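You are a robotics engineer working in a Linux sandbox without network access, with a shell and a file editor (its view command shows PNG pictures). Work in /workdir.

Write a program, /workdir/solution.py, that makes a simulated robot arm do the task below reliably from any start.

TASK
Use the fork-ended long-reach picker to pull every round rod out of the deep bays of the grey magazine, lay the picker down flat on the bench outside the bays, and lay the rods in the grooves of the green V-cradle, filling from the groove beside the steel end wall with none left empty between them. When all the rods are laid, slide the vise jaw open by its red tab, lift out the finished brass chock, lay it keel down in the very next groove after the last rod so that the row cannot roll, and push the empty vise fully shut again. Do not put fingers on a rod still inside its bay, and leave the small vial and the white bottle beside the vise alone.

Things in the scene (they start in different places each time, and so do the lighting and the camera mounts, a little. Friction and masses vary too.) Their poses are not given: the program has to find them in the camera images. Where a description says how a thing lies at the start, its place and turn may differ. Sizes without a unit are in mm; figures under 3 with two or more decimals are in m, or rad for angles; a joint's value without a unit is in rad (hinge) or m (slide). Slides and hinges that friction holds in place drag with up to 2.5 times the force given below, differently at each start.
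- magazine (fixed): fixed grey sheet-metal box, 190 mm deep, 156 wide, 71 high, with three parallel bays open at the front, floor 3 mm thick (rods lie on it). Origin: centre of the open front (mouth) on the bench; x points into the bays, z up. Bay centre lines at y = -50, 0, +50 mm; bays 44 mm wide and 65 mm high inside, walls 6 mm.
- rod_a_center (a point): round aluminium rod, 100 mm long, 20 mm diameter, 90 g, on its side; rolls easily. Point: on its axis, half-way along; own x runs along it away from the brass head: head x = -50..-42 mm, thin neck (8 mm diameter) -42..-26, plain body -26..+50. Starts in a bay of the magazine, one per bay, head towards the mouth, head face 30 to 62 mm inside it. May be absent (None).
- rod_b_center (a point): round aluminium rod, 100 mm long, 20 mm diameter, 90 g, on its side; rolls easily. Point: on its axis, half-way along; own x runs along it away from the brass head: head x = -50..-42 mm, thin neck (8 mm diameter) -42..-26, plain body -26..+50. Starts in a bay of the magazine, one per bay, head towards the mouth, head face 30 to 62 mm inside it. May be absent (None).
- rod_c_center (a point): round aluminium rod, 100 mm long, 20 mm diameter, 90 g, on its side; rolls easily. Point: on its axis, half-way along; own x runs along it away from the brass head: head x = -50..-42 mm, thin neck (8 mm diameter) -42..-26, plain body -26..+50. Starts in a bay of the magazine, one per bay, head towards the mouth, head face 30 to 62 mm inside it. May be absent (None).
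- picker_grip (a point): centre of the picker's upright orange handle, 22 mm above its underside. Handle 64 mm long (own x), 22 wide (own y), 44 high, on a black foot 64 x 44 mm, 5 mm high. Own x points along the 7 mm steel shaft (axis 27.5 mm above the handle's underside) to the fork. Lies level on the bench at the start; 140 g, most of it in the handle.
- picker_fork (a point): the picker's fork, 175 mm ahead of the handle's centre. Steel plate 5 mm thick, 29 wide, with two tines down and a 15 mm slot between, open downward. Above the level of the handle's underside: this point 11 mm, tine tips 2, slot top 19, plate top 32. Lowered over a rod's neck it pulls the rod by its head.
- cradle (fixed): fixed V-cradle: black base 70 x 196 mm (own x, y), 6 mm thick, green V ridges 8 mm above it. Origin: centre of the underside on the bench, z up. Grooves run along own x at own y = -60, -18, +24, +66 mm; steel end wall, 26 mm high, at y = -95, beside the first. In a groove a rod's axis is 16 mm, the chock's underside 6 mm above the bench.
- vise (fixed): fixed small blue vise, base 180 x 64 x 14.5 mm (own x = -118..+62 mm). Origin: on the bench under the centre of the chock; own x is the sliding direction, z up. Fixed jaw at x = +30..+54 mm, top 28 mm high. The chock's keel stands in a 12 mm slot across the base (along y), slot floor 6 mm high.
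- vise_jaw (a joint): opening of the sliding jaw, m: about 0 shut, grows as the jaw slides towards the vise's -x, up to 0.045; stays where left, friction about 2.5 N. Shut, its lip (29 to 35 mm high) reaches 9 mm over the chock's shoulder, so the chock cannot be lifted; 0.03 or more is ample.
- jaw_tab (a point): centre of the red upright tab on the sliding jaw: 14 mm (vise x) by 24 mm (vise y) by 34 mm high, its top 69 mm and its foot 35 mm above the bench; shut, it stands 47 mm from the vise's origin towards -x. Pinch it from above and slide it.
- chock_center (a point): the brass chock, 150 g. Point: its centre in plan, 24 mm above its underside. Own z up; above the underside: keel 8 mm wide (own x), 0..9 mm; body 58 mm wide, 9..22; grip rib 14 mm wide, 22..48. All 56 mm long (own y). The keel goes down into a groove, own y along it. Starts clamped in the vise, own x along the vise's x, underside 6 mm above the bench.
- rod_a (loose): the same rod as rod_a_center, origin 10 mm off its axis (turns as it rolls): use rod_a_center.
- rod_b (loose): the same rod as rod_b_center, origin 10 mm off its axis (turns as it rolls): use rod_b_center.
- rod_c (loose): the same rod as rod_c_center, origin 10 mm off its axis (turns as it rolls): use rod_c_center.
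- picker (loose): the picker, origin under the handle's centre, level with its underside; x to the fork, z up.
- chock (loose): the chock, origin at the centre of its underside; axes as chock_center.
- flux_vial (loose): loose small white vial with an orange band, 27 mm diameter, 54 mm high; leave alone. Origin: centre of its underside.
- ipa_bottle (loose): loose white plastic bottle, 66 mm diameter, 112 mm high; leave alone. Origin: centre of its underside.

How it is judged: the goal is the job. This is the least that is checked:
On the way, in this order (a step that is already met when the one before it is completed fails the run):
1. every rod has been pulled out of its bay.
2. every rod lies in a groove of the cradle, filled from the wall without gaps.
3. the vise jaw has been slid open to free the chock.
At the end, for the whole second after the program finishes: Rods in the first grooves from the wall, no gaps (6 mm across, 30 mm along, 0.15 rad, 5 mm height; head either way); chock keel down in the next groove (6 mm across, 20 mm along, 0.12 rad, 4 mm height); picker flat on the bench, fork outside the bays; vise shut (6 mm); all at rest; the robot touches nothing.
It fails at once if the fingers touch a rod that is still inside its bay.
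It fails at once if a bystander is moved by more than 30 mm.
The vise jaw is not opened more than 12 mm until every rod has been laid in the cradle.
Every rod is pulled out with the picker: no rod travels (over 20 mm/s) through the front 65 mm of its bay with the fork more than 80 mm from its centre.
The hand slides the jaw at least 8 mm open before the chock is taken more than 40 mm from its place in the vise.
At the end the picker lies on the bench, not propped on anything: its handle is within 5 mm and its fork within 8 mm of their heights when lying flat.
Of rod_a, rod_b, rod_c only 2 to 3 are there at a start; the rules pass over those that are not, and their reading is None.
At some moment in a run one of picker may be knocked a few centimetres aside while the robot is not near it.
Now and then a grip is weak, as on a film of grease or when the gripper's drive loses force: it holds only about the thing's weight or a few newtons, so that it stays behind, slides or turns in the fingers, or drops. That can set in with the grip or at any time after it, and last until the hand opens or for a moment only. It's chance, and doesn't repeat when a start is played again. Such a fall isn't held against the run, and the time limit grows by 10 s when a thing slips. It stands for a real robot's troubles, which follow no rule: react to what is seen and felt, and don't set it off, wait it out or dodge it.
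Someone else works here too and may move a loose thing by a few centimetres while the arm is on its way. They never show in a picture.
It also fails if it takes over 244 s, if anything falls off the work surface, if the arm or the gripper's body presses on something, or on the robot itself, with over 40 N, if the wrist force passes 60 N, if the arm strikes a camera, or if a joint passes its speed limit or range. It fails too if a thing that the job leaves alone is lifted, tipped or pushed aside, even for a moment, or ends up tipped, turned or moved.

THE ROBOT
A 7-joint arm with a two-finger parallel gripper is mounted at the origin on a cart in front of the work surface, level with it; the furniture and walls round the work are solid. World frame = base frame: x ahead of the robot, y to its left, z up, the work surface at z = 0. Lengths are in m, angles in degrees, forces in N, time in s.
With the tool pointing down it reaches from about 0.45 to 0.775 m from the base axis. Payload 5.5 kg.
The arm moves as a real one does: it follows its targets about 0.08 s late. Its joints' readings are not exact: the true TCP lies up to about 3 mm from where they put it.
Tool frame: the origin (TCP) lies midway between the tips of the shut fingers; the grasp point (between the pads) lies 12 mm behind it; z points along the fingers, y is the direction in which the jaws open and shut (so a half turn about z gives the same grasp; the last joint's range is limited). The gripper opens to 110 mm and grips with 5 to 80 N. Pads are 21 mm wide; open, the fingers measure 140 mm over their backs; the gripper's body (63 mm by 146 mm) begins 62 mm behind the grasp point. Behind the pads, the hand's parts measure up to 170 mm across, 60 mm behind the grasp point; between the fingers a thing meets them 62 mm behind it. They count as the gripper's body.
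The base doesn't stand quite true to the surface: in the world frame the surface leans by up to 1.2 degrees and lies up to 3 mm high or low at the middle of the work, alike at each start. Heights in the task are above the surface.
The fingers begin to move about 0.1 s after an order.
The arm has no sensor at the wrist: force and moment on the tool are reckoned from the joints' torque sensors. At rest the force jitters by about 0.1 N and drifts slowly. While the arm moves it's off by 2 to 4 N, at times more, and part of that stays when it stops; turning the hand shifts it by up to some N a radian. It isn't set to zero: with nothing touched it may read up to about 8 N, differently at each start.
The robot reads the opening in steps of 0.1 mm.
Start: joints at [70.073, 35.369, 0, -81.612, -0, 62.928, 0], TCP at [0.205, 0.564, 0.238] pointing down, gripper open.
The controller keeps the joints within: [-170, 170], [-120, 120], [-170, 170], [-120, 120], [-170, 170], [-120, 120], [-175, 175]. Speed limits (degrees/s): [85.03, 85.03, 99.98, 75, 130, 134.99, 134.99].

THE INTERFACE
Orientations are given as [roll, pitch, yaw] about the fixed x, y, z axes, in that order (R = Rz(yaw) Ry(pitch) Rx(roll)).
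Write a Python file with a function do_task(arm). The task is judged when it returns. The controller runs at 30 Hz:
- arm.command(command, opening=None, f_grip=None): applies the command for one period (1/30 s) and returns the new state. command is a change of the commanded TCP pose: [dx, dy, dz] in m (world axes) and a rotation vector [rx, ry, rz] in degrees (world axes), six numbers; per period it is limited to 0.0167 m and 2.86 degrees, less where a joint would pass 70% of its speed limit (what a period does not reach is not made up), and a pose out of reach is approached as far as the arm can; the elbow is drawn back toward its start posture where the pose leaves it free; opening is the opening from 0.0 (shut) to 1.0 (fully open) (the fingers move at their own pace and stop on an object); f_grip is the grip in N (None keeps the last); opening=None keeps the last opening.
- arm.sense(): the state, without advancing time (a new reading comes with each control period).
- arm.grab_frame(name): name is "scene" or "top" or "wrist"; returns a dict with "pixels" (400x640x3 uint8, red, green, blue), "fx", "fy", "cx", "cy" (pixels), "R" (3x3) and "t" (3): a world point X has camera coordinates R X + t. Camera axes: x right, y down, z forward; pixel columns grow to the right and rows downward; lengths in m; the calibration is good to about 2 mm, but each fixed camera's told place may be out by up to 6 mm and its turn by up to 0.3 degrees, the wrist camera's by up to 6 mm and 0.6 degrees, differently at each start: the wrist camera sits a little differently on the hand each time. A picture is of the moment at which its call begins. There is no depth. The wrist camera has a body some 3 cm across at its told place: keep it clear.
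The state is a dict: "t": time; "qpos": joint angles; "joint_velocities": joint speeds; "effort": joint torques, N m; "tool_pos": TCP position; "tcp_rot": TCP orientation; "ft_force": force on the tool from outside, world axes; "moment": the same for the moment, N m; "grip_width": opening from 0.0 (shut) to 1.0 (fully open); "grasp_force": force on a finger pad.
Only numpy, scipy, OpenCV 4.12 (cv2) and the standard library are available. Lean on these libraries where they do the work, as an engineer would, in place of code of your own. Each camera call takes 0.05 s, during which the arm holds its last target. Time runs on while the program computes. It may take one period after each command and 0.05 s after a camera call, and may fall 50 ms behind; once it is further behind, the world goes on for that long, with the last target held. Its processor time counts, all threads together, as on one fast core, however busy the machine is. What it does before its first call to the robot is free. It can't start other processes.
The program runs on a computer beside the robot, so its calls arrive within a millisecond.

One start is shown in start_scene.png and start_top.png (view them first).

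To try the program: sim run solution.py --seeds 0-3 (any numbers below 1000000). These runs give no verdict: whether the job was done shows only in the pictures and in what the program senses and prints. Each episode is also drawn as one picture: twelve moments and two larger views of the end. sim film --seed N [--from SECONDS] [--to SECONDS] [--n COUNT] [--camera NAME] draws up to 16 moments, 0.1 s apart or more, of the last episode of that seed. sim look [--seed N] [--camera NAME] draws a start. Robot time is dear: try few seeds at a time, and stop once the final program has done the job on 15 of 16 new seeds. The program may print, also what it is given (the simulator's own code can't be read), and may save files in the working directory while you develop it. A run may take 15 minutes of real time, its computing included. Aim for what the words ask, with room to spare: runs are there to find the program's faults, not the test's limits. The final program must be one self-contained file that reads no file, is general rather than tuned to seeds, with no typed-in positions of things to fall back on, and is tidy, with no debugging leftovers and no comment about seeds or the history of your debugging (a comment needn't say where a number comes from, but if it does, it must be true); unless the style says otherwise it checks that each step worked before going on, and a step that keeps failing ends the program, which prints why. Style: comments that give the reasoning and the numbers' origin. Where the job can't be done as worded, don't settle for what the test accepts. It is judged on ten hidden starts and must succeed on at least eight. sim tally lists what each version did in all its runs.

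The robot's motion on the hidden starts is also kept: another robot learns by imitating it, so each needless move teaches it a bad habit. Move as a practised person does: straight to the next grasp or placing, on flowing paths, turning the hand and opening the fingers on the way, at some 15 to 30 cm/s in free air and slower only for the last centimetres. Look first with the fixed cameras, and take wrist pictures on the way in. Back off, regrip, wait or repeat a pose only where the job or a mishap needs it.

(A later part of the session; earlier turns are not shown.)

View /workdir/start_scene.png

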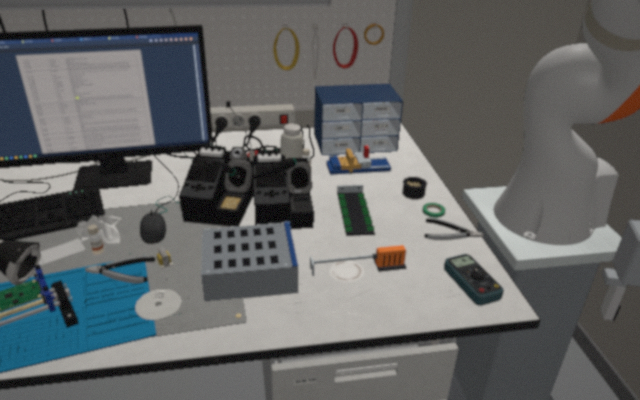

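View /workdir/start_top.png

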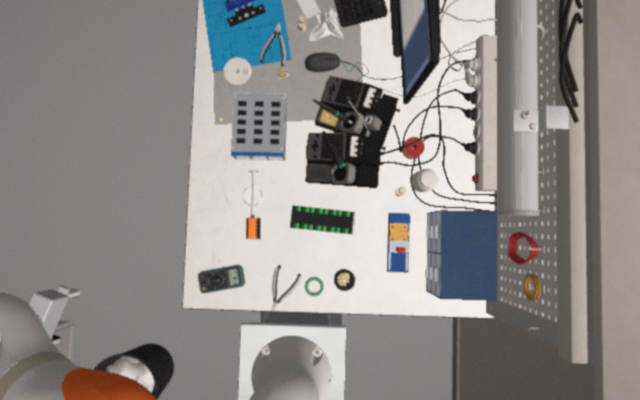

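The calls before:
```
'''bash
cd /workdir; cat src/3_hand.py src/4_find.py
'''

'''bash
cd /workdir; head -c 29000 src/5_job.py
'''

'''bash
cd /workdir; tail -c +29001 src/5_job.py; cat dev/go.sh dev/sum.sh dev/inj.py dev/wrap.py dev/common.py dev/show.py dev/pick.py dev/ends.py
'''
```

```text
# --------------------------------------------------------------------------- the arm

PERIOD = 1 / 30
STROKE = 110 * MM
FAST, STEADY, SLOW = 0.25, 0.12, 0.05   # m/s: in free air, near things, the last centimetres
CONTACT = 16.0                          # N against the motion; moving alone shows up to 7
TURN_RATE = 75 * DEG                    # the controller allows 86 degrees/s
JOINT_RATES = np.array([85, 85, 100, 75, 130, 135, 135]) * DEG
# The arm is a KUKA iiwa 14: each joint's distance from the one before, and its axis. With the
# 283.5 mm from wrist to TCP this reproduces the TCP that the robot reports.
LINKS = [(0.36, (0, 0, 1)), (0, (0, 1, 0)), (0, (0, 0, 1)), (0.42, (0, -1, 0)),
         (0, (0, 0, 1)), (0.40, (0, 1, 0)), (0, (0, 0, 1))]
SHOULDER, WRIST = np.array([0, 0, 0.36]), np.array([0, 0, 0.2835])
FOLDED = 0.418                          # shoulder to wrist with the elbow at 118.8 of 120 degrees


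def screws_at(qpos):
    """The twist of the hand, about the base's origin, per radian of each joint (6 x 7)."""
    T, columns = np.eye(4), []
    for angle, (length, axis) in zip(np.radians(qpos), LINKS):
        T = T @ nudge((0, 0, length, *np.multiply(axis, angle)))
        columns.append((T[:3, 3], T[:3, :3] @ axis))
    origins, axes = np.swapaxes(columns, 0, 1)
    return np.c_[np.cross(origins, axes), axes].T


def in_reach(hand):
    """Whether the elbow has room to spare; only the inner limit of reach matters on this bench."""
    return norm(apply(hand, WRIST) - SHOULDER) > FOLDED + 10 * MM


def choose_grip(places, x, z, yaw, least=0):
    """The hand's pose on a thing, fingertips at (x, 0, z) of it. Much of the work lies too near
    the base for an upright hand, so it leans about the jaws' axis, which leaves the pads flat,
    by as little as brings all the thing's `places` in reach."""
    for lean in sorted(range(-30, 31, 2), key=lambda a: abs(a - least - 0.5)):
        grip = pose(x, 0, z, pitch=-lean * DEG, yaw=yaw)
        if all(in_reach(T @ grip) for T in places):
            return grip
    raise Failure("a thing lies out of the arm's reach")


class Hand:
    """Moves the hand in the bench's frame. A lead point runs along straight lines, and the arm is
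    sent its average over the last 0.3 s, so that starts, stops and corners are smooth and one
    move flows into the next. A corner is cut by about 35 ms of travel."""
    WINDOW = np.convolve(np.ones(5), np.ones(6)) / 30

    def __init__(self, arm, world):
        self.arm, self.world = arm, world
        self.gap, self.squeeze = STROKE, 20.0
        self.held = None                # the width of what the fingers hold
        self.read(arm.sense())
        self.push = 0.0                 # the least force since the last contact
        self.rest_force = self.state["ft_force"].copy()
        self.mount = None               # hand to wrist camera, as told
        self.sent = self.told
        self.halt()

    def read(self, state):
        self.state = state
        self.screws = screws_at(state["qpos"])
        self.told = pose(*state["tool_pos"], *np.radians(state["tcp_rot"] - (180, 0, 0)))
        self.width = state["grip_width"] * STROKE

    @property
    def at(self):
        """Where the hand is."""
        return inv(self.world.to_robot(self.screws)) @ self.told

    @property
    def goal(self):
        """Where the last move is taking it."""
        return pose(*self.lead)

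    @staticmethod
    def coordinates(T):
        """Position and angles, the yaw counted so that the last joint never passes half a turn."""
        roll, pitch, yaw = Rotation.from_matrix(T[:3, :3]).as_euler("xyz")
        return np.r_[T[:3, 3], roll, pitch, wrap(yaw, np.arctan2(T[1, 3], T[0, 3]) - np.pi)]

    def halt(self):
        """Drop the motion under way and aim at the pose the hand has."""
        self.lead = self.coordinates(self.at)
        entry = np.r_[self.lead, twist(self.world.to_robot(self.screws))]
        self.trail = deque([entry] * len(self.WINDOW), len(self.WINDOW))

    def tick(self, limit=CONTACT):
        """One control period. Raises Blocked on contact and Mishap if the load is lost."""
        # The calibration is averaged too, so that a new estimate does not jerk the arm.
        self.trail.append(np.r_[self.lead, twist(self.world.to_robot(self.screws))])
        mean = self.WINDOW @ self.trail
        target = nudge(mean[6:]) @ pose(*mean[:6])
        wrist = apply(target, WRIST) - SHOULDER
        if norm(wrist) < FOLDED:        # a straight line between two good poses can pass too near
            target[:2, 3] += wrist[:2] * (np.sqrt(FOLDED ** 2 - wrist[2] ** 2) / norm(wrist[:2]) - 1)
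        shift = target[:3, 3] - self.sent[:3, 3]
        turn = twist(target @ inv(self.sent))[3:] / DEG
        self.read(self.arm.command(np.r_[shift, turn], self.gap / STROKE, self.squeeze))
        self.sent = target

        force = self.state["ft_force"] - self.rest_force
        if norm(force) < 6:
            self.rest_force += 0.03 * force
        self.push = min(self.push, norm(force))
        against = -force @ shift / norm(shift) if norm(shift) > 0.05 * MM else 0.0
        if against > limit or norm(force) > max(28, self.push + 8):
            self.halt()
            self.push = norm(force) + 30    # the orders already sent still have to run out
            self.coast(3)
            raise Blocked(f"the hand met {norm(force):.0f} N")
        if self.held and self.width < self.held - 5 * MM:
            self.held = None
            raise Mishap("it slipped out of the fingers")

    def move(self, T, speed, part=1.0, limit=CONTACT):
        """Lead the hand to T, or that part of the way. The hand is still under way on return."""
        start = self.lead
        way = (self.coordinates(T) - start) * part
        rate = PERIOD / max(norm(way[:3]) / speed, norm(way[3:]) / TURN_RATE, PERIOD)
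        done = 0.0
        while done < 1:
            # The controller silently drops motion beyond 70% of a joint's speed: stay at 55%.
            step = twist(pose(*self.lead + rate * way) @ inv(self.goal))
            load = np.max(np.abs(np.linalg.pinv(self.screws) @ step) / (0.55 * JOINT_RATES * PERIOD))
            done = min(1.0, done + rate / max(1.0, load))
            self.lead = start + done * way
            self.tick(limit)

    def coast(self, ticks, limit=CONTACT):
        for _ in range(ticks):
            self.tick(limit)

    def settle(self):
        """Let the hand arrive: the averaging window and the arm's 0.08 s lag."""
        self.coast(len(self.WINDOW) + 2)

    def rise(self, height, speed=STEADY):
        if self.lead[2] < height:
            self.move(raised(self.goal, height - self.lead[2]), speed)

    def work_fingers(self, gap):
        """Order an opening and wait until the fingers, which start 0.1 s late, have stopped."""
        self.gap = gap
        self.coast(5)
        for _ in range(30):
            before = self.width
            self.tick()
            if abs(self.width - before) < 0.4 * MM:
                break

    def grasp(self, width, force):
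        self.squeeze = force
        self.work_fingers(0.0)
        if abs(self.width - width) > 3 * MM:
            raise Mishap(f"the fingers shut to {self.width / MM:.0f} mm, not {width / MM:.0f}")
        self.held = width

    def release(self, gap):
        self.held = None
        self.work_fingers(gap)

    def look(self, calibrate=False):
        """A wrist picture, the hand's own parts masked. With `calibrate`, for empty fingers at
        rest, the camera's mounting is refined first."""
        view = View(self.arm.grab_frame("wrist"))
        if self.mount is None:
            self.mount = view.told @ self.told
        view.screws, view.mount = self.screws, self.mount
        if calibrate:
            self.world.learn_mount(view, self.width)
        self.world.aim(view)
        for hull in hand_hulls(self.width):
            view = view.without(view.hand, hull)
        return view


# --------------------------------------------------------------------------- finding loose things

def apart(A, B):
    """How far two poses differ: the larger shift of the points 50 mm either way along x."""
    ends = np.array([(-50, 0, 0), (50, 0, 0)]) * MM
    return min(norm(apply(A, ends) - apply(B, way), axis=1).max() for way in (ends, ends[::-1]))


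def find_picker(view, reach, yaw=None):
    """The picker's pose or None, trying first near the turn it last had. The handle looks the same
    both ways round, so the shaft must show too. After a slip the fork may lie up on a rod."""
    handles = view.blobs("yellow", 30 * MM, (35, 140), (12, 100))
    first = [pose(*centre, yaw=a) for centre, angle in handles
             for a in ((angle, angle + np.pi) if yaw is None else yaw + np.array((-10, 0, 10)) * DEG)]
    all_round = (pose(*centre, yaw=a * DEG) for centre, _ in handles for a in range(0, 360, 10))
    for guesses in (first, all_round):
        T, share = likeliest(view, PICKER, guesses, ON_BENCH, reach)
        if share > 0.3:
            T, share = refine(view, PICKER, T, ON_BENCH, 5)
        if 0.3 < share < 0.75:
            T, share = refine(view, PICKER, T, (10, 10, 4, 1, 5, 5), reach)
        if share > 0.65 and Outline(view, SHAFT, view.cam @ T, 3).best_shift()[1] > 0.6:
            return T
    return None


def fit_rod(view, cradle, guesses, reach):
    """The best fit from guesses on the bench, or None. On the cradle a rod lies 6 mm higher in a
    groove, and if it has fallen across the ridges, higher still or aslant."""
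    attempts = [(guesses, ON_BENCH)]
    if np.all(np.abs(apply(inv(cradle), guesses[0][:3, 3])[:2]) < (90 * MM, 150 * MM)):
        attempts = [([raised(T, 6 * MM) for T in guesses], ON_BENCH),
                    ([raised(T, 8 * MM) for T in guesses], (15, 15, 6, 0, 8, 10))]
    best, best_share = None, 0.65
    for poses, slack in attempts:
        T, share = likeliest(view, ROD, poses, slack, reach)
        if 0.35 < share < 0.85:
            T, share = refine(view, ROD, T, slack, 5)
        if share > best_share:
            best, best_share = T, share + 0.1   # the freer fit has to be clearly better
        if share > 0.8:
            break
    return best


def find_rods(view, known, cradle):
    """The rods in the picture. They are sought where they were, which works with the head behind
    a finger, and then all round any brass head that is left over (60 ms each)."""
    rods = []

    def add(T):
        if T is not None and all(apart(T, other) > 15 * MM for other in rods):
            rods.append(T)

    for T in known:
        if len(Outline(view, ROD, view.cam @ T, 1).points) > 40:
            add(fit_rod(view, cradle, [pose(*T[:2, 3], 10 * MM, yaw=yaw_of(T) + a * DEG)
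                                       for a in (-5, 0, 5)], 14))
    for centre, _ in view.blobs("yellow", 14 * MM, (15, 40), (6, 32)):
        if all(norm(apply(T, (-46 * MM, 0, 0))[:2] - centre) > 15 * MM for T in rods):
            add(fit_rod(view, cradle, [pose(*centre, 10 * MM, yaw=a * DEG) @ pose(x=46 * MM)
                                       for a in range(0, 360, 12)], 8))
    return rods


def find_rods_in_bays(view, magazine):
    """The rods not yet wholly out, by bay, as poses in the magazine's frame. The nearest point
    of a brass head in the picture is where its face touches the floor, which gives a first guess."""
    rods = {}
    for bay, middle in enumerate(BAYS / MM):
        # All of the magazine is hidden but this bay's mouth.
        lane = view.without(magazine, MAGAZINE_HULL)
        lane.paint(lane.hidden, apply(view.cam @ magazine, box((0, 0), (middle - 21, middle + 21), (0, 66))), 0)
        lane.hidden |= view.hidden
        guesses, inside = [], False
        for contour in cv2.findContours(lane.mask("yellow"), cv2.RETR_EXTERNAL, cv2.CHAIN_APPROX_NONE)[0]:
            floor = view.on_plane(contour[:, 0], 3 * MM, magazine)
            x, y = floor[floor[:, 0] < floor[:, 0].min() + 2 * MM].mean(0)
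            if cv2.contourArea(contour) > 25 and x > -115 * MM and abs(y - middle * MM) < 22 * MM:
                # A rod whose middle is out has tipped its head on to the bench.
                guesses += [magazine @ pose(x + dx * MM, y, 13 * MM if x > -45 * MM else 10 * MM)
                            for dx in (37, 43, 49, 55)]
                inside |= x > 0
        rod, share = likeliest(lane, ROD_HEAD, guesses, (6, 6, 0, 0, 0, 0), 6)
        print('bay',bay,len(guesses),round(share,2))
        if share > 0.55 and not is_out(inv(magazine) @ rod):
            rods[bay] = inv(magazine) @ rod
        elif inside:
            raise Mishap("there is brass in a bay, but no rod's head can be made out")
    return rods


def is_out(rod):
    """Whether a rod, posed in the magazine's frame, is clear of the bays."""
    ends = apply(rod, [(-50 * MM, 0, 0), (50 * MM, 0, 0)])
    return np.all((ends[:, 0] < -3 * MM) | (np.abs(ends[:, 1]) > 80 * MM))


def find_chock(view, known):
    """The chock's pose or None. Dropped on a flat place, it leans 20 degrees from its keel."""
    T, share = refine(view, CHOCK, known, (4, 4, 0.5, 0.5, 0.5, 3), 10)
    if share > 0.75:
        return T
    guesses = [pose(*centre, 22 * MM, pitch=lean * DEG, yaw=turn * DEG) @ pose(z=-22 * MM)
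               for centre, _ in view.blobs("yellow", 25 * MM, (50, 130), (35, 110))
               for turn in range(0, 180, 15) for lean in (-20, 0, 20)]
    slack = (15, 15, 8, 6, 12, 12)
    T, share = likeliest(view, CHOCK, guesses, slack, 12)
    if share > 0.3:
        T, share = refine(view, CHOCK, T, slack, 6)
    return T if share > 0.75 else None


def picker_at(x, y, height, pitch=0.0, yaw=0.0):
    """The picker with its fork at x, y and, there, the handle's underside level at `height`."""
    return pose(x, y, height, pitch=pitch, yaw=yaw) @ inv(FORK)


class Room:
    """The bare bench as the top camera first saw it. Places are given in the magazine's frame as
    the same picture shows it, so that camera's error cancels."""
    # Discs that cover the picker in plan: x along it, and radius.
    DISCS = np.array([(-20, 25), (20, 25), (70, 8), (105, 8), (140, 8), (175, 15)]) * MM

    def __init__(self, view, magazine, picker):
        self.view, self.magazine = view, magazine
        bare = (view.rgb.min(2) > 0.68).astype(np.uint8)
        for hull in (box((-42, 48), (-32, 32), (0, 44)), box((32, 188), (-24, 24), (0, 32))):
            view.paint(bare, apply(view.cam @ picker, hull), 1)
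        pixel = apply(view.cam, magazine[:3, 3])[2] / view.focal[0]
        self.distance = cv2.distanceTransform(cv2.medianBlur(bare, 3), cv2.DIST_L2, 5) * pixel

    def discs(self, pickers):
        pickers = np.array(pickers)
        return pickers[:, None, :3, 3] + self.DISCS[:, :1] * pickers[:, None, :3, 0]

    def clearance(self, pickers):
        """How far each disc of each of these poses of the picker is from anything else."""
        centres = self.discs(pickers) * (1, 1, 0)
        distance = self.view.sample(self.distance, apply(self.magazine, centres.reshape(-1, 3)))
        return distance.reshape(len(centres), -1) - self.DISCS[:, 1]

    def handle_room(self, picker):
        return self.clearance([picker])[0, :2].min()

    def parking(self, rods):
        """Where to lay the picker: near the last pull and, if that can be, 35 mm clear of all else,
        the rods included, so that fingers fit and a knock does no harm."""
        turns = np.array([pose(yaw=a * DEG) @ inv(FORK) for a in range(-40, 41, 10)])
        places = np.array([nudge((x * MM, y * MM, 0, 0, 0, 0))
                           for x in range(-130, -49, 20) for y in range(-140, 141, 10)])
        pickers = (places[:, None] @ turns).reshape(-1, 4, 4)
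        centres, clear = self.discs(pickers), self.clearance(pickers)
        travel = np.inf
        for rod in rods:
            along, across, _ = np.moveaxis(np.abs(apply(inv(rod), centres)), -1, 0)
            gap = np.hypot(np.maximum(along - 50 * MM, 0), across) - 10 * MM - self.DISCS[:, 1]
            clear = np.minimum(clear, gap)
            last = self.discs([picker_at(OUT_X + HOOK_X, rod[1, 3], 0)])
            travel = np.minimum(travel, norm(centres - last, axis=2).mean(1))
        merit = np.minimum(clear.min(1), 35 * MM) - 0.1 * travel
        easy_grip = pose(z=30 * MM, pitch=-12 * DEG, yaw=np.pi)
        return next(T for T in pickers[np.argsort(-merit)] if in_reach(self.magazine @ T @ easy_grip))
```

```text
# --------------------------------------------------------------------------- the job

# Heights of the handle's underside, at the fork. Carried, the tines pass 7.5 mm over a rod in its
# bay and the plate 7.5 mm under the roof. Hooked, they are 4 mm over the floor and still below
# the axis of a rod that has dropped to the bench.
CARRIED, HOOKED = 28.5 * MM, 5 * MM
# The fork is dipped, not lowered, so the handle stays above the other rods and the cradle's end.
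# The steeper dip lifts the handle's rear to 55 mm, over the clutter behind (40 mm measured).
DIP, STEEP_DIP = 8 * DEG, 14 * DEG
NECK_X, HOOK_X = -35 * MM, -40 * MM     # along a rod: the dipped fork amid its neck, and at its head
OUT_X = -62 * MM                        # a pulled rod's centre: its tail is 12 mm clear of the mouth
JAW_OPEN = 36 * MM                      # the task calls 30 ample; the stop is at 45
# The arm is stiff (about 100 N/mm measured) and so cannot land on anything gently. A thing is
# let go just above its seat, and the grip is eased first so that it would slide, not press.
DROP, EASY_GRIP = 1.2 * MM, 9.0
NARROW = 30 * MM                        # an opening with which the fingers fit between laid rods
FINGER = 13 * MM                        # a fingertip's thickness, measured
# Heights of the fingertips that clear the 44 mm handle and the 69 mm tab.
OVER_RODS, OVER_VISE = 55 * MM, 90 * MM


def facing(T, yaw, heading):
    """Of the two equal grips at `yaw` in the frame T, the one nearer to a heading on the bench."""
    return wrap(yaw_of(T) + yaw, heading, np.pi) - yaw_of(T)


def flat(T, z=0.0):
    return pose(*T[:2, 3], z, yaw=yaw_of(T))


class Job:
    def __init__(self, arm):
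        self.arm = arm
        top, scene = View(arm.grab_frame("top")), View(arm.grab_frame("scene"))
        fixtures = spot_fixtures(top, scene)
        self.picker = find_picker(top, 5)
        if self.picker is None:
            raise Failure("the top camera does not show the picker")
        self.room = Room(top, fixtures["magazine"], self.picker)
        # What a fixed camera shows is placed relative to the magazine, so that its error cancels.
        self.anchors = {"top": fixtures["magazine"],
                        "scene": refine(scene, MAGAZINE, fixtures["magazine"], (10, 10, 2, 0, 0, 1), 10)[0]}
        self.world = World(fixtures)
        self.hand = Hand(arm, self.world)
        self.grip = None                # the hand's pose in the frame of what it holds
        self.first_grip = None          # on the picker, before any slip
        self.fit_error = None           # of the picker's fit in the fingers
        self.in_bays = None             # bay: rod's pose in the magazine's frame; None if unknown
        self.lanes = {}                 # bay: y along which its rod is pulled
        self.rods = []
        self.chock = None
        self.opening = 0.0              # of the vise

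    magazine = property(lambda self: self.world.fixture("magazine"))
    cradle = property(lambda self: self.world.fixture("cradle"))
    vise = property(lambda self: self.world.fixture("vise"))

    def run(self):
        self.insist("pulling out the rods", self.pull_rods, self.ground_picker)
        self.lay_rods()
        self.insist("opening the vise", self.open_vise)
        self.insist("seeing to the picker", self.check_parked, self.ground_picker)
        self.chock = self.vise @ CHOCK_SEAT
        self.insist("laying the chock", self.lay_chock)
        self.lay_rods()                 # only if a falling chock has unseated one
        self.insist("shutting the vise", self.shut_vise)
        self.insist("seeing to the picker", self.check_parked, self.ground_picker)
        self.hand.settle()

    def insist(self, what, step, put_down=None, tries=5):
        """Try a step; after a mishap let go, which also ends a weak grip, rise and begin it anew."""
        hand = self.hand
        for _ in range(tries):
            try:
                return step()
            except Mishap as mishap:
                reason = f"{what}: {mishap}"
                print(f"At {hand.state['t']:.1f} s, {reason}.")
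            if hand.held and put_down:
                with suppress(Mishap):
                    put_down()
            with suppress(Blocked):
                hand.release(max(NARROW, hand.width + 10 * MM) if hand.held else max(NARROW, hand.gap))
                hand.rise(OVER_VISE)
        raise Failure(f"{reason} ({tries} tries)")

    # ----------------------------------------------------------------------- shared moves

    def fixed_view(self, name):
        view = View(self.arm.grab_frame(name))
        view.cam = view.told @ self.anchors[name] @ inv(self.magazine)
        return view

    def search(self, see, near):
        """Look from high up round the places where a thing may have gone."""
        hand = self.hand
        for place in (near, self.cradle, self.magazine @ pose(x=-100 * MM)):
            out = place[:2, 3] * max(1, 0.46 / norm(place[:2, 3]))
            hand.rise(OVER_VISE)
            hand.move(pose(*out, 0.2, yaw=np.pi), FAST)
            hand.coast(8)
            found = see(hand.look())
            if found is not None:
                return found
        raise Mishap("it is nowhere to be seen")

    def close_in(self, see, T, grip_for, hover):
        """Come down over a thing believed to be at T, choose the grip and return the thing's pose.
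        The picture is taken as late as can be, on the way down from `hover` above the grip. A thing
        that is not where it was has been moved or is rolling: it is followed until it lies still."""
        hand = self.hand
        far, allowed = True, 12 * MM
        for attempt in range(15):
            target = T @ grip_for(T)
            if far:
                hand.move(raised(target, hover), FAST)
            hand.move(raised(target, hover - 14 * MM), 0.07)
            if attempt:
                hand.coast(6)
            seen = see(hand.look())
            shift = np.inf if seen is None else apart(seen, T)
            T = self.search(see, T) if seen is None else seen
            if shift < allowed:
                self.grip = grip_for(T)
                hand.move(raised(T @ self.grip, hover - 22 * MM), 0.08)
                return T
            far, allowed = shift > 25 * MM, 2.5 * MM
            print('moved',hand.state['t'],xyy(T),shift)
        raise Mishap("it does not lie still")

    def grasp(self, T, width, force):
        self.hand.move(T @ self.grip, 0.08)
        self.hand.coast(8)
        self.hand.grasp(width, force)

    def in_hand(self, view, shape, slack):
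        """The grip that a picture shows on the held thing, or None."""
        T, share = refine(view, shape, view.hand @ inv(self.grip), slack, 14)
        if share > 0.3:
            T, share = refine(view, shape, T, slack, 5)
        print('  in hand %.1f'%self.hand.state['t'],twist(self.grip@inv(view.hand)@T)/np.repeat((MM,DEG),3),round(share,2))
        return inv(T) @ view.hand if share > 0.6 else None

    def set_down(self, T, speed=0.09):
        """Lower the held thing to just above T, the last 8 mm slowly and with the grip eased."""
        hand, target = self.hand, T @ self.grip
        with suppress(Blocked):         # it has met its seat early
            if hand.lead[2] > target[2, 3] + 9 * MM:
                hand.move(raised(target, 9 * MM), speed)
            hand.squeeze = EASY_GRIP
            hand.move(raised(target, DROP), 0.03, limit=10)
            hand.coast(8, limit=10)
            return
        print('touched',hand.state['t'],(hand.at-target)[:3,3]/MM)

    # ----------------------------------------------------------------------- the picker

    def lookout(self):
        """The hand's pose for seeing into the bays. The deepest head, 62 mm in and 55 mm under
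        the roof, shows from 48 degrees off the vertical. The picture is wide enough for that only
        sideways, so the hand turns across the bays and leans 10 degrees towards them."""
        T = pose(pitch=-10 * DEG) @ pose(yaw=-65 * DEG)
        eye, magazine = T[:3, :3] @ inv(self.hand.mount)[:3, 3], self.magazine
        for slope, back in itertools.product((55, 53, 51, 49, 47, 45), range(260, 120, -5)):
            T[:3, 3] = np.array((-back, 0, 13 + (back + 62) / np.tan(slope * DEG))) * MM - eye
            if T[2, 3] > 75 * MM and in_reach(magazine @ T):
                return magazine @ T
        raise Failure("the hand cannot get to where it would see into the bays")

    def see_picker(self, view):
        view = view.without(self.magazine, MAGAZINE_HULL)
        T = find_picker(view, 14, yaw_of(self.picker))
        if T is not None:
            self.picker = T
        return T

    def survey_bays(self):
        hand = self.hand
        if hand.mount is None:
            hand.look(calibrate=True)   # wide open, the pads fix the camera's turn best
        hand.gap = 38 * MM
        hand.move(self.lookout(), FAST, part=0.8)
        self.world.learn(hand.look(calibrate=True), "magazine", MAGAZINE)
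        hand.move(self.lookout(), FAST)
        hand.coast(7)
        view = hand.look(calibrate=True)
        if not self.world.learn(view, "magazine", MAGAZINE):
            raise Mishap("the wrist camera does not show the magazine")
        self.see_picker(view)
        in_bays = find_rods_in_bays(view.without(self.picker, HANDLE_HULL), self.magazine)
        print('bays',{b:r[:2,3]/MM for b,r in in_bays.items()})
        for bay, rod in in_bays.items():    # the fork has 7.5 mm of room a side
            self.lanes[bay] = np.clip(rod[1, 3], BAYS[bay] - 6 * MM, BAYS[bay] + 6 * MM)
        if len(self.lanes) < 2:
            raise Mishap(f"the bays show {len(self.lanes)} rods, where there are two or three")
        self.in_bays = in_bays

    def carry(self, T, speed):
        """Move the picker to T in the magazine's frame."""
        self.hand.move(self.magazine @ T @ self.grip, speed)

    def lift_picker(self, places):
        """Grasp the handle, 8 mm ahead of its middle for the shaft's weight, with a lean that
        serves for all `places` (in the magazine's frame), and raise it clear of the bays."""
        hand = self.hand
        places = [self.magazine @ raised(T, z) for T in places for z in (0, CARRIED)]

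        def grip_for(T):
            return choose_grip([T, raised(T, CARRIED), *places], 8 * MM, 14 * MM, np.pi)

        def see(view):
            self.world.learn(view, "cradle", CRADLE)
            return self.see_picker(view)

        hand.gap = 38 * MM
        lying = self.close_in(see, self.picker, grip_for, 66 * MM)
        self.grasp(lying, 22 * MM, 20.0)
        seen = self.in_hand(hand.look(), PICKER, (10, 0.5, 3, 0.3, 5, 0.3))
        if seen is None:
            raise Mishap("the picker does not sit right in the fingers")
        # If it seems to lie flat, it does, and the difference is the fit's own error.
        if norm(twist(self.grip @ inv(seen))[3:]) > 1.3 * DEG:
            self.grip = seen
        self.first_grip, self.fit_error = self.grip, self.grip @ inv(seen)

        level = flat(inv(self.magazine) @ lying, CARRIED)
        self.carry(level, STEADY)
        depth = (level @ FORK)[0, 3]
        if depth > -20 * MM:
            self.carry(level @ pose(x=-depth - 30 * MM), STEADY)

    def check_picker(self):
        """Follow a small slip of the picker in the fingers, and say if there was one. The fork has
        about 4 mm of play every way, so 1.5 mm matters. A large slip calls for a new grip."""
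        seen = self.in_hand(self.hand.look().without(self.magazine, MAGAZINE_HULL),
                            PICKER, (10, 0.5, 10, 0.3, 6, 0.3))
        if seen is None:
            raise Mishap("the picker is not seen in the fingers")
        grip = self.fit_error @ seen
        slip = twist(self.first_grip @ inv(grip))
        if norm(slip[:3]) > 10 * MM or norm(slip[3:]) > 3 * DEG:
            raise Mishap("the picker has slipped in the fingers")
        slipped = norm((self.grip @ inv(grip) @ FORK - FORK)[:3, 3]) > 1.5 * MM
        if slipped:
            self.grip = grip
        return slipped

    def ground_picker(self):
        """Put the picker down as near as there is room, keeping to its own line."""
        here = inv(self.magazine) @ self.hand.goal @ inv(self.grip)
        spots = [flat(here) @ pose(x=x * MM) for x in sorted(range(-40, 61, 10), key=abs)]
        spot = max(spots, key=lambda T: min(self.room.handle_room(T), 5 * MM))
        here[:2, 3] = spot[:2, 3]
        self.picker = self.magazine @ spot
        self.carry(here, 0.08)
        self.set_down(self.picker, SLOW)

    def park_picker(self, parking):
        self.carry(raised(parking, CARRIED), 0.18)
        self.picker = self.magazine @ parking
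        self.check_picker()
        self.set_down(self.picker)
        self.hand.release(38 * MM)
        self.hand.rise(OVER_RODS + 5 * MM)

    def pull_end(self, y):
        """The picker at the end of a pull, dipped steeply if clutter stands near the handle."""
        x = OUT_X + HOOK_X
        crowded = self.room.handle_room(picker_at(x, y, 0)) < 15 * MM
        return picker_at(x, y, HOOKED, STEEP_DIP if crowded else DIP)

    def pull_rods(self):
        if self.in_bays is None:
            self.survey_bays()
        pulled = [pose(OUT_X, y, 10 * MM) for y in self.lanes.values()]
        self.rods = [self.magazine @ T for T in pulled]
        parking = self.room.parking(pulled)
        self.lift_picker([parking] + [T for y in self.lanes.values()
                                      for T in (picker_at(-30 * MM, y, 0), self.pull_end(y))])
        # The bay farthest from the parking place comes first.
        for bay in sorted(self.in_bays, key=lambda bay: -abs(BAYS[bay] - (parking @ FORK)[1, 3])):
            self.pull_rod(bay)
        self.park_picker(parking)

    def pull_rod(self, bay):
        hand, y = self.hand, self.lanes[bay]
        neck = self.in_bays[bay][0, 3] + NECK_X
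        entry, hooked = picker_at(min(-30 * MM, neck), y, CARRIED), picker_at(neck, y, HOOKED, DIP)
        self.carry(entry, 0.2)
        hand.coast(3)
        if self.check_picker():
            self.carry(entry, SLOW)
        # From here on a mishap may shift the rod, and the bays would have to be looked at again.
        others, self.in_bays = {b: rod for b, rod in self.in_bays.items() if b != bay}, None
        self.carry(picker_at(neck, y, CARRIED), 0.15)
        hand.coast(3)
        # Tines that land on the rod turn the picker in the fingers, and would do so again.
        for _ in range(2):
            self.carry(hooked, SLOW)
            hand.coast(6)
            if not self.check_picker():
                break
        else:
            raise Mishap("the fork does not go down over the neck")

        # Any steeper dip is complete 45 mm out of the mouth, before the handle nears the clutter.
        end = self.pull_end(y)
        if neck > -45 * MM:
            self.carry(pose(x=-45 * MM - OUT_X - HOOK_X) @ end, STEADY)
        self.carry(end, 0.10)
        hand.coast(5)
        # Easing 4 mm off the head before rising leaves the rod undisturbed.
        self.carry(pose(x=4 * MM, z=3 * MM) @ end, 0.04)
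        self.carry(pose(x=4 * MM, z=CARRIED - HOOKED) @ end, 0.08)
        hand.coast(3)
        if not self.head_shows(y):
            raise Mishap("the rod has not come out")
        if self.check_picker():
            self.carry(pose(x=4 * MM, z=CARRIED - HOOKED) @ end, SLOW)
        self.in_bays = others

    def head_shows(self, y):
        """Whether the scene camera has a brass head where the pull should have left it; the wrist
        camera does not see as far as the fork. Red exceeds blue there by 0.3, on bare bench 0.05."""
        view = self.fixed_view("scene")
        round_head = [(OUT_X + dx * MM, y + dy * MM, 12 * MM)
                      for dx in range(-56, -41, 2) for dy in range(-15, 16, 3)]
        red, _, blue = view.sample(view.rgb, apply(self.magazine, round_head)).T
        print('head',np.max(red-blue))
        return np.max(red - blue) > 0.14

    def track_picker(self, *cameras):
        """Find the parked picker, which may have been knocked, with the first camera that can."""
        for name in cameras:
            T = find_picker(self.fixed_view(name), 6, yaw_of(self.picker))
            print('track',name,T is not None and xyy(inv(self.magazine)@T@FORK),xyy(inv(self.magazine)@self.picker@FORK))
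            if T is not None:
                self.picker = T
                return
        print("No fixed camera shows the picker; it is taken to lie where it was last seen.")

    def picker_crowds(self, rod):
        """Whether the picker lies over a rod or where the fingers would go down beside it."""
        line = np.array([(x, 0, 0) for x in range(-32, 178, 10)]) * MM
        half_width = np.where(line[:, 0] < 40 * MM, 22, np.where(line[:, 0] > 160 * MM, 15, 4)) * MM
        x, y, _ = np.abs(apply(inv(rod) @ self.picker, line)).T - half_width
        return np.any((x < 52 * MM) & (y < 11 * MM) | (x < 28 * MM) & (y < NARROW / 2 + FINGER + 3 * MM))

    def move_picker_aside(self):
        parking = self.room.parking([inv(self.magazine) @ rod for rod in self.rods])
        self.hand.rise(OVER_VISE)
        self.lift_picker([parking])
        self.park_picker(parking)

    def check_parked(self):
        """Lay the picker anew if a knock has put it into a bay or over something that could prop
        it. The discs stand out 3 mm beyond its sides and the picture is blurred, hence the 8 mm."""
        self.track_picker("top", "scene")
        if self.room.clearance([inv(self.magazine) @ self.picker]).min() < -8 * MM:
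            self.move_picker_aside()

    # ----------------------------------------------------------------------- the rods

    def groove_of(self, rod):
        """The groove a rod lies in, or None. The limits are two thirds of the task's."""
        T = inv(self.cradle) @ rod
        groove = np.argmin(np.abs(GROOVES - T[1, 3]))
        off = np.abs(T[:3, 3] - (0, GROOVES[groove], 16 * MM))
        seated = np.all(off < np.array((20, 4, 3.3)) * MM) and abs(T[0, 0]) > np.cos(0.1)
        return groove if seated else None

    def empty_grooves(self):
        return sorted(set(range(len(self.rods))) - {self.groove_of(rod) for rod in self.rods})

    def see_rod(self, view, wanted):
        """Bring all the rods' poses up to date, and return the wanted one's if it was seen."""
        view = view.without(self.magazine, MAGAZINE_HULL).without(self.picker, HANDLE_HULL)
        unseen, strays = set(range(len(self.rods))), []
        for T in find_rods(view, self.rods, self.cradle):
            same = [k for k in unseen if apart(T, self.rods[k]) < 15 * MM]
            if same:
                k = max(same, key=lambda k: k != wanted)
                self.rods[k] = T
                unseen.remove(k)
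            else:
                strays.append(T)
        # Rods are all alike, so one in a new place can stand for the wanted one or any other.
        for T in sorted(strays, key=lambda T: apart(T, self.rods[wanted]))[:len(unseen)]:
            k = wanted if wanted in unseen else min(unseen, key=lambda k: apart(T, self.rods[k]))
            self.rods[k] = T
            unseen.remove(k)
        print('  rods %.1f'%self.hand.state['t'],wanted,unseen,*[xyy(inv(self.cradle if T[1,3]<self.cradle[1,3]+.1 else self.magazine)@T).round(1) for T in self.rods])
        return None if wanted in unseen else self.rods[wanted]

    def rod_seat(self, groove, yaw):
        """A rod in a groove, held at `yaw` with the camera outward. It lies 3 mm towards its head,
        so that the plain body and not the neck rests on the ridges."""
        turn = facing(self.cradle, yaw, np.pi) - yaw
        return self.cradle @ pose(0, GROOVES[groove], 16 * MM, yaw=turn) @ pose(x=-3 * MM)

    def footing(self, T, gap, k):
        """The height of the highest thing under the fingertips when they straddle the pose T, rod
        k aside: the other rods and the cradle's base, ridges and wall."""
        across = gap / 2 + np.linspace(-1 * MM, FINGER + 1 * MM, 6)
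        tips = apply(flat(T), [(x * MM, s * y, 0) for x in (-12, 0, 12) for s in (-1, 1) for y in across])
        things = [(flat(rod), ROD[1:], rod[2, 3] + 10 * MM) for rod in self.rods[:k] + self.rods[k + 1:]]
        things += [(self.cradle, [part], part[0][:, 2].max()) for part in CRADLE]
        height = 0.0
        for place, parts, top in things:
            corners = np.vstack([corners for corners, _ in parts])[:, :2]
            xy = apply(inv(place), tips)[:, :2]
            if np.any(np.all((xy > corners.min(0)) & (xy < corners.max(0)), axis=1)):
                height = max(height, top)
        return height

    def lay_rods(self):
        for _ in range(3 * len(self.rods)):
            if not self.empty_grooves():
                return
            self.insist("laying a rod", self.lay_rod, self.ground_load)
        raise Failure("the rods do not stay in their grooves")

    def ground_load(self):
        """Lower a rod or the chock where it is until it touches, to the cradle's height at most."""
        self.set_down(flat(self.hand.goal @ inv(self.grip), 16 * MM), 0.03)

    def lay_rod(self):
        hand, empty = self.hand, self.empty_grooves()
        if not empty:                   # a dropped rod has rolled into its groove
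            return
        groove = empty[0]
        loose = [k for k, rod in enumerate(self.rods) if self.groove_of(rod) not in range(len(self.rods))]
        # One with room for the fingers first, and of those the one nearest to the cradle.
        k = min(loose, key=lambda k: (self.footing(self.rods[k], 24 * MM, k) > self.rods[k][2, 3],
                                      norm(self.rods[k][:2, 3] - self.cradle[:2, 3])))

        def stance(T):
            """Where along the rod to grip, how wide to open and what is then under the fingers."""
            options = []
            for gap, x in itertools.product((NARROW, 24 * MM), np.array((0, -8, 8, -15, 15)) * MM):
                options.append((x, gap, self.footing(T @ pose(x=x), gap, k)))
                if options[-1][2] < T[2, 3] - 8 * MM:
                    break
            return min(options, key=lambda option: option[2])

        def grip_for(T):
            x, hand.gap, under = stance(T)
            # The fingertips stop 6.5 mm below the rod's axis, or over what is low enough to allow it.
            z = -6.5 * MM if under > T[2, 3] - 4 * MM else max(-6.5 * MM, under + 2.5 * MM - T[2, 3])
            yaw = facing(T, 0, np.pi)
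            seat = self.rod_seat(groove, yaw)
            grip = choose_grip([T, raised(T, 40 * MM), seat, raised(seat, 30 * MM)], x, z, yaw)
            return raised(grip, 10.5 * MM * abs((T @ grip)[2, 0]))      # a leaning pad's low corner

        def see(view):
            picker = Outline(view.without(self.magazine, MAGAZINE_HULL), PICKER, view.cam @ self.picker, 6)
            print('  picker share',len(picker.points),picker.best_shift())
            if len(picker.points) < 30 or picker.best_shift()[1] < 0.7:
                self.track_picker("scene", "top")
            return self.see_rod(view, k)

        lying = self.close_in(see, self.rods[k], grip_for, 52 * MM)
        if groove not in self.empty_grooves():
            return hand.rise(OVER_RODS)
        if not is_out(inv(self.magazine) @ lying):
            raise Failure("a rod has got back into its bay, where the fingers must not touch it")
        if self.picker_crowds(lying):
            return self.insist("moving the picker aside", self.move_picker_aside, self.ground_picker)
        if stance(lying)[2] > lying[2, 3] - 4 * MM:
            self.wedge_in(lying)
        self.grasp(lying, 20 * MM, 20.0)

        yaw = yaw_of(self.grip)
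        try:
            hand.rise(OVER_RODS - 5 * MM)
            hand.move(raised(self.rod_seat(groove, yaw), 41 * MM) @ self.grip, FAST)
            hand.coast(5)
        finally:
            self.rods[k] = flat(hand.at @ inv(self.grip), 10 * MM)
        view = hand.look()
        seen = self.in_hand(view, ROD, (8, 0.3, 3, 0, 6, 0.3))
        if seen is not None and apart(inv(seen), inv(self.grip)) > 3 * MM:
            self.grip = seen
        for rod in [view.hand @ inv(self.grip)] + self.rods[:k] + self.rods[k + 1:]:
            view = view.without(rod, ROD_HULL)
        self.world.learn(view, "cradle", CRADLE)
        if "cradle" not in self.world.known:
            raise Mishap("the wrist camera does not show the cradle")

        # The fingers have to go down between the two rows of ridges, 19 mm to either side.
        seat = self.rod_seat(groove, yaw)
        off_middle = self.grip[0, 3] - 3 * MM
        self.rods[k] = seat @ pose(x=np.clip(off_middle, -5 * MM, 5 * MM) - off_middle)
        self.set_down(self.rods[k])
        hand.release(NARROW)
        hand.rise(OVER_RODS)
        if self.see_rod(hand.look(), k) is None:
            self.search(lambda view: self.see_rod(view, k), seat)
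        if groove in self.empty_grooves():
            raise Mishap("the rod does not lie in its groove")

    def wedge_in(self, rod):
        """Get the fingers down beside a rod that lies against something. They creep, since a touch
        at 6 mm/s already peaks at 20 N, and at each touch they spread to roll the two apart."""
        hand, target = self.hand, rod @ self.grip
        hand.move(raised(target, 19 * MM), SLOW)
        hand.coast(6)
        for _ in range(8):
            try:
                hand.move(target, 0.006, limit=6)
                return hand.coast(8, limit=6)
            except Blocked:
                print('wedge',hand.state['t'],(hand.at-target)[:3,3]/MM)
                for gap in np.array((26, 28, 30, 32, 24)) * MM:
                    hand.gap = gap
                    hand.coast(3)
                hand.coast(4)
        raise Mishap("there is no room for the fingers beside the rod")

    # ----------------------------------------------------------------------- the vise and the chock

    def tab_at(self, opening):
        return self.vise @ pose(x=TAB_X - opening)

    def see_tab(self, view):
        """The tab's pose or None; also notes the jaw's opening."""
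        guesses = [self.tab_at(opening * MM) for opening in range(0, 46, 9)]
        T, share = likeliest(view, TAB, guesses, (10, 1.5, 1, 0, 0, 0), 12)
        print('  tab',(TAB_X-(inv(self.vise)@T)[0,3])/MM,(inv(self.vise)@T)[1:3,3]/MM,share)
        if share < 0.6:
            return None
        self.opening = TAB_X - (inv(self.vise) @ T)[0, 3]
        return self.tab_at(self.opening)

    def slide_jaw(self, opening, see):
        """Pinch the tab fore and aft, so that the pads push it and need no friction. The fingers
        give way at about twice their grip: above the jaw's 6 N of drag, and gentle at its stop."""
        hand = self.hand
        ends = [raised(self.tab_at(end), z) for end in (0, JAW_OPEN) for z in (0, 30 * MM)]
        grip = choose_grip(ends, 0, 50 * MM, facing(self.vise, np.pi / 2, -np.pi / 2))
        hand.gap = NARROW
        self.grasp(self.close_in(see, self.tab_at(self.opening), lambda T: grip, 50 * MM), 14 * MM, EASY_GRIP)
        hand.move(self.tab_at(max(opening, 3 * MM)) @ grip, 0.07, limit=25)
        with suppress(Blocked):         # the stop; the next picture shows whether it was
            hand.move(self.tab_at(opening) @ grip, 0.02, limit=14)
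            hand.coast(8, limit=14)
        self.opening = opening
        hand.release(NARROW)
        hand.rise(OVER_VISE)
        if self.see_tab(hand.look()) is None:
            raise Mishap("the tab is not seen")

    def open_vise(self):
        hand = self.hand
        if "vise" not in self.world.known:
            hand.rise(OVER_RODS + 15 * MM, FAST)
            yaw = facing(self.vise, np.pi / 2, -np.pi / 2)
            hand.move(self.tab_at(0) @ pose(z=OVER_VISE + 10 * MM, yaw=yaw), FAST, part=0.6)
            print('vise',self.world.learn(hand.look(), "vise", VISE, 20))

        def see(view):
            print('vise',self.world.learn(view, "vise", VISE))
            return self.see_tab(view) if "vise" in self.world.known else None

        self.slide_jaw(JAW_OPEN, see)
        if self.opening < 30 * MM:
            raise Mishap(f"the jaw is only {self.opening / MM:.0f} mm open")

    def shut_vise(self):
        self.slide_jaw(-1.5 * MM, self.see_tab)     # a little past shut, to end against the stop
        if self.opening > 2.5 * MM:
            raise Mishap(f"the jaw is still {self.opening / MM:.0f} mm open")

    def chock_seat(self, yaw):
        """The chock in the groove after the last rod, held at `yaw` with the camera outward."""
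        turn = facing(self.cradle, np.pi / 2 + yaw, np.pi) - yaw
        return self.cradle @ pose(y=GROOVES[len(self.rods)], yaw=turn) @ CHOCK_SEAT

    def see_chock(self, view):
        T = find_chock(view, sel
```

```text
f.chock)
        print('  chock %.1f'%self.hand.state['t'],T is not None and twist(inv(self.chock)@T)/np.repeat((MM,DEG),3))
        if T is not None:
            self.chock = T
        return T

    def chock_is_laid(self):
        """The limits are two thirds to three quarters of the task's."""
        T = inv(self.chock_seat(np.pi / 2)) @ self.chock
        return (np.all(np.abs(T[:3, 3]) < np.array((4, 14, 3)) * MM)
                and min(abs(T[1, 1]), T[2, 2]) > np.cos(0.09))

    def lay_chock(self):
        hand = self.hand

        def grip_for(T):
            # The fingertips stop 5 mm over the body. At the vise the camera faces the open bench.
            yaw = facing(T, np.pi / 2, -120 * DEG)
            seat = self.chock_seat(yaw)
            return choose_grip([T, raised(T, 35 * MM), seat, raised(seat, 35 * MM)], 0, 27 * MM, yaw)

        hand.gap = NARROW
        lying = self.close_in(self.see_chock, self.chock, grip_for, 57 * MM)
        self.grasp(lying, 14 * MM, 25.0)
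        yaw = yaw_of(self.grip)
        try:
            # Up and 1 mm away from the fixed jaw, until the keel is 1 cm over both jaws.
            hand.move(pose(*-MM * self.vise[:2, 0]) @ flat(lying, 45 * MM) @ self.grip, 0.10)
            hand.move(raised(self.chock_seat(yaw), 36 * MM) @ self.grip, FAST)
            hand.coast(5)
        finally:
            self.chock = flat(hand.at @ inv(self.grip), 6 * MM)
        seen = self.in_hand(hand.look(), CHOCK, (0.3, 6, 6, 5, 0.3, 0.3))
        along_keel = pose(yaw=np.pi / 2)
        if seen is not None and apart(inv(seen) @ along_keel, inv(self.grip) @ along_keel) > 2 * MM:
            self.grip = seen

        self.chock = self.chock_seat(yaw)
        self.set_down(self.chock)
        hand.release(NARROW)
        hand.rise(OVER_VISE)
        view = hand.look()
        if self.see_chock(view) is None:
            self.search(self.see_chock, self.chock)
        if not self.chock_is_laid():
            raise Mishap("the chock does not sit in its groove")
        self.see_rod(view.without(self.chock, CHOCK_HULL), 0)


def do_task(arm):
    try:
        job=Job(arm);job.run()
    except (Failure, Mishap) as failure:
        print(f"Stopped: {failure}.")
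    else:
        print("Done.")
        x=job.world.x;print(x[:3]*1e3,x[3:6]/DEG,x[6]*1e3,x[7:9]/DEG,x[9:16]/DEG)
cd /workdir; cat src/*.py $2 dev/wrap.py > dev/trial.py; sim run dev/trial.py --seeds $1
grep -v "in hand\|head \|^    vise True\|^    bay \|  rods\|  tab\|  chock\|drawn" /tmp/o | cut -c1-260;  echo lowest shares; grep "in hand" /tmp/o | awk '{print $NF}' | sort | head -3 | xargs; grep "^    head" /tmp/o | awk '{print $NF}' | sort | head -3 | xargs

import random as _rn, os as _os
_rn.seed(_os.urandom(8))
_PLAN={'picker':_rn.uniform(.3,9),'rod':_rn.uniform(.4,1.8),'chock':_rn.uniform(.5,1.9)}
_I={'at':None}
_g=Hand.grasp
def _grasp(self,width,force):
    _g(self,width,force)
    kind='picker' if width>.021 else 'rod' if width>.019 else 'chock' if force>20 else None
    if kind in _PLAN: d=_PLAN.pop(kind);_I.update(at=self.state['t']+d,w=width);print('INJECT',kind,round(d,2),round(_I['at'],2))
Hand.grasp=_grasp
def INJECT(s,c,o,f):
    if _I['at'] and _I['at']<s.st['t']<_I['at']+.25: o=(_I['w']+.002)/.11
    return c,o,f

import pickle as _pk, time as _tm, traceback as _tb
_real=do_task
def xyy(T): return np.r_[T[:3,3]*1e3,yaw_of(T)/DEG]
class _Rec:
    def __init__(s,a): s.a=a;s.fr=[];s.log=[];s.st=None
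    def sense(s): s.st=s.a.sense();return s.st
    def command(s,c,o=None,f=None):
        if 'INJECT' in globals(): c,o,f=INJECT(s,c,o,f)
        s.st=s.a.command(c,o,f);s.log.append((s.st,np.array(c),o,f));return s.st
    def grab_frame(s,n):
        f=s.a.grab_frame(n);s.fr.append(dict(f,name=n,state=s.st,i=len(s.log)));return f
def do_task(arm):
    global _R
    np.set_printoptions(precision=2,suppress=True,linewidth=200)
    r=_R=_Rec(arm)
    try:_real(r)
    except Exception: print(_tb.format_exc())
    t=r.st['t'];r.grab_frame('top');r.grab_frame('scene')
    fn='/workdir/data/run_%.0f.pkl'%(r.fr[0]['t'][0]*1e6%1e6);print(fn,'t=%.1f'%t)
    _pk.dump((r.fr,r.log),open(fn,'wb'))
import glob,pickle,time,sys
src=''.join(open(f).read() for f in sorted(glob.glob('/workdir/src/*.py')))
exec(compile(src,'src','exec'))
np.set_printoptions(precision=2,suppress=True,linewidth=200)
def draw(view,items,k=2):
    im=cv2.resize((np.clip(view.rgb*0.75,0,1)*255).astype('u1')[...,::-1],None,fx=k,fy=k,interpolation=cv2.INTER_CUBIC)
    im[cv2.resize(view.hidden,None,fx=k,fy=k)>0,0]=150
    for shape,T in items:
        o=Outline(view,shape,T,3)
        if len(o.points)==0: continue
        off,seen=o.offsets(np.zeros(2),2)
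        for p,d,s in zip(o.pixels,off,seen):
            cv2.circle(im,tuple(np.round(((p+.5)*k-.5)*16).astype(int)),12,(0,255,0) if s and abs(d)<1.2 else (0,0,255),-1,cv2.LINE_AA,4)
    return im
def grid(ims,n):
    ims=list(ims)+[ims[0]*0]*(-len(ims)%n)
    return np.vstack([np.hstack(ims[i:i+n]) for i in range(0,len(ims),n)])
def xyy(T): return np.r_[T[:3,3]*1e3,yaw_of(T)/DEG]
def state_pose(s): return pose(*s['tool_pos'],*np.radians(s['tcp_rot']))
def wview(f,W,M):
    v=View(f);st=f['state'];v.screws=screws_at(st['qpos']);v.mount=M;W.aim(v)
    for h in hand_hulls(st['grip_width']*.11): v=v.without(v.hand,h)
    return v
def replay(fr,upto=999):
    W=World(spot_fixtures(View(fr[0]),View([f for f in fr if f['name']=='scene'][0])));fr=[f for i,f in enumerate(fr) if i!=1 or f['name']!='scene'];st=fr[1]['state'];M=View(fr[1]).told@pose(*st['tool_pos'],*np.radians(st['tcp_rot']-(180,0,0)))
    for i,f in enumerate(fr[:upto]):
        if f['name']!='wrist':continue
        if i<4:
            v=View(f);v.mount=M;W.learn_mount(v,f['state']['grip_width']*.11)
        v=wview(f,W,M)
        if 1<i<4: W.learn(v,'magazine',MAGAZINE)
        elif i>1: W.learn(v,'cradle',CRADLE)
    return W,M
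from common import *
fr,log=pickle.load(open('/workdir/data/run_%s.pkl'%sys.argv[1],'rb'))
if len(sys.argv)>2 and sys.argv[2]=='log':
    for s,c,o,f in log:
        if float(sys.argv[3])<=s['t']<=float(sys.argv[4]): print('%.2f'%s['t'],(s['tool_pos']*1e3).round(1),s['tcp_rot'].round(1),(c[:3]*1e3).round(1),s['ft_force'].round(1),'w%.1f'%(s['grip_width']*110),'g%.1f'%s['grasp_force'],'q4 %.1f'%s['qpos'][3])
else:
    a,b=(float(sys.argv[2]),float(sys.argv[3])) if len(sys.argv)>2 else (0,999)
    ims=[cv2.putText(f['pixels'][...,::-1].copy(),'%d %s %.1f'%(i,f['name'],f['state']['t'] if f['state'] else 0),(5,20),0,.7,(0,0,255),2) for i,f in enumerate(fr) if f['state'] and a<=f['state']['t']<=b]
    cv2.imwrite('/workdir/pics/m.png',grid(ims[:12],3))
from common import *
ims=[]
for a in sys.argv[1:]:
    n,ts=a.split(':');fr,log=pickle.load(open('/workdir/data/%s.pkl'%n,'rb'));w=[(i,f) for i,f in enumerate(fr) if f['name']=='wrist']
    for t in ts.split(','):
        i,f=min(w,key=lambda f:abs(f[1]['state']['t']-float(t)));ims.append(cv2.putText(f['pixels'][...,::-1].copy(),'%s %d %.1f'%(n,i,f['state']['t']),(5,20),0,.7,(0,0,255),2))
cv2.imwrite('/workdir/pics/m.png',grid(ims,3))
import re,cv2,numpy as np
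L=re.findall(r'seed (\d+) drawn, picture: (\S+)',open('/tmp/o').read())
ims=[]
for s,p in L:
    im=cv2.imread(p);a=cv2.resize(im[800:1040,740:1040],None,fx=2,fy=2,interpolation=2);ims.append(cv2.putText(a,s,(5,25),0,.9,(0,0,255),2))
n=min(4,len(ims));ims+=[ims[0]*0]*(-len(ims)%n)
cv2.imwrite('/workdir/pics/m.png',np.vstack([np.hstack(ims[i:i+n]) for i in range(0,len(ims),n)]))
```

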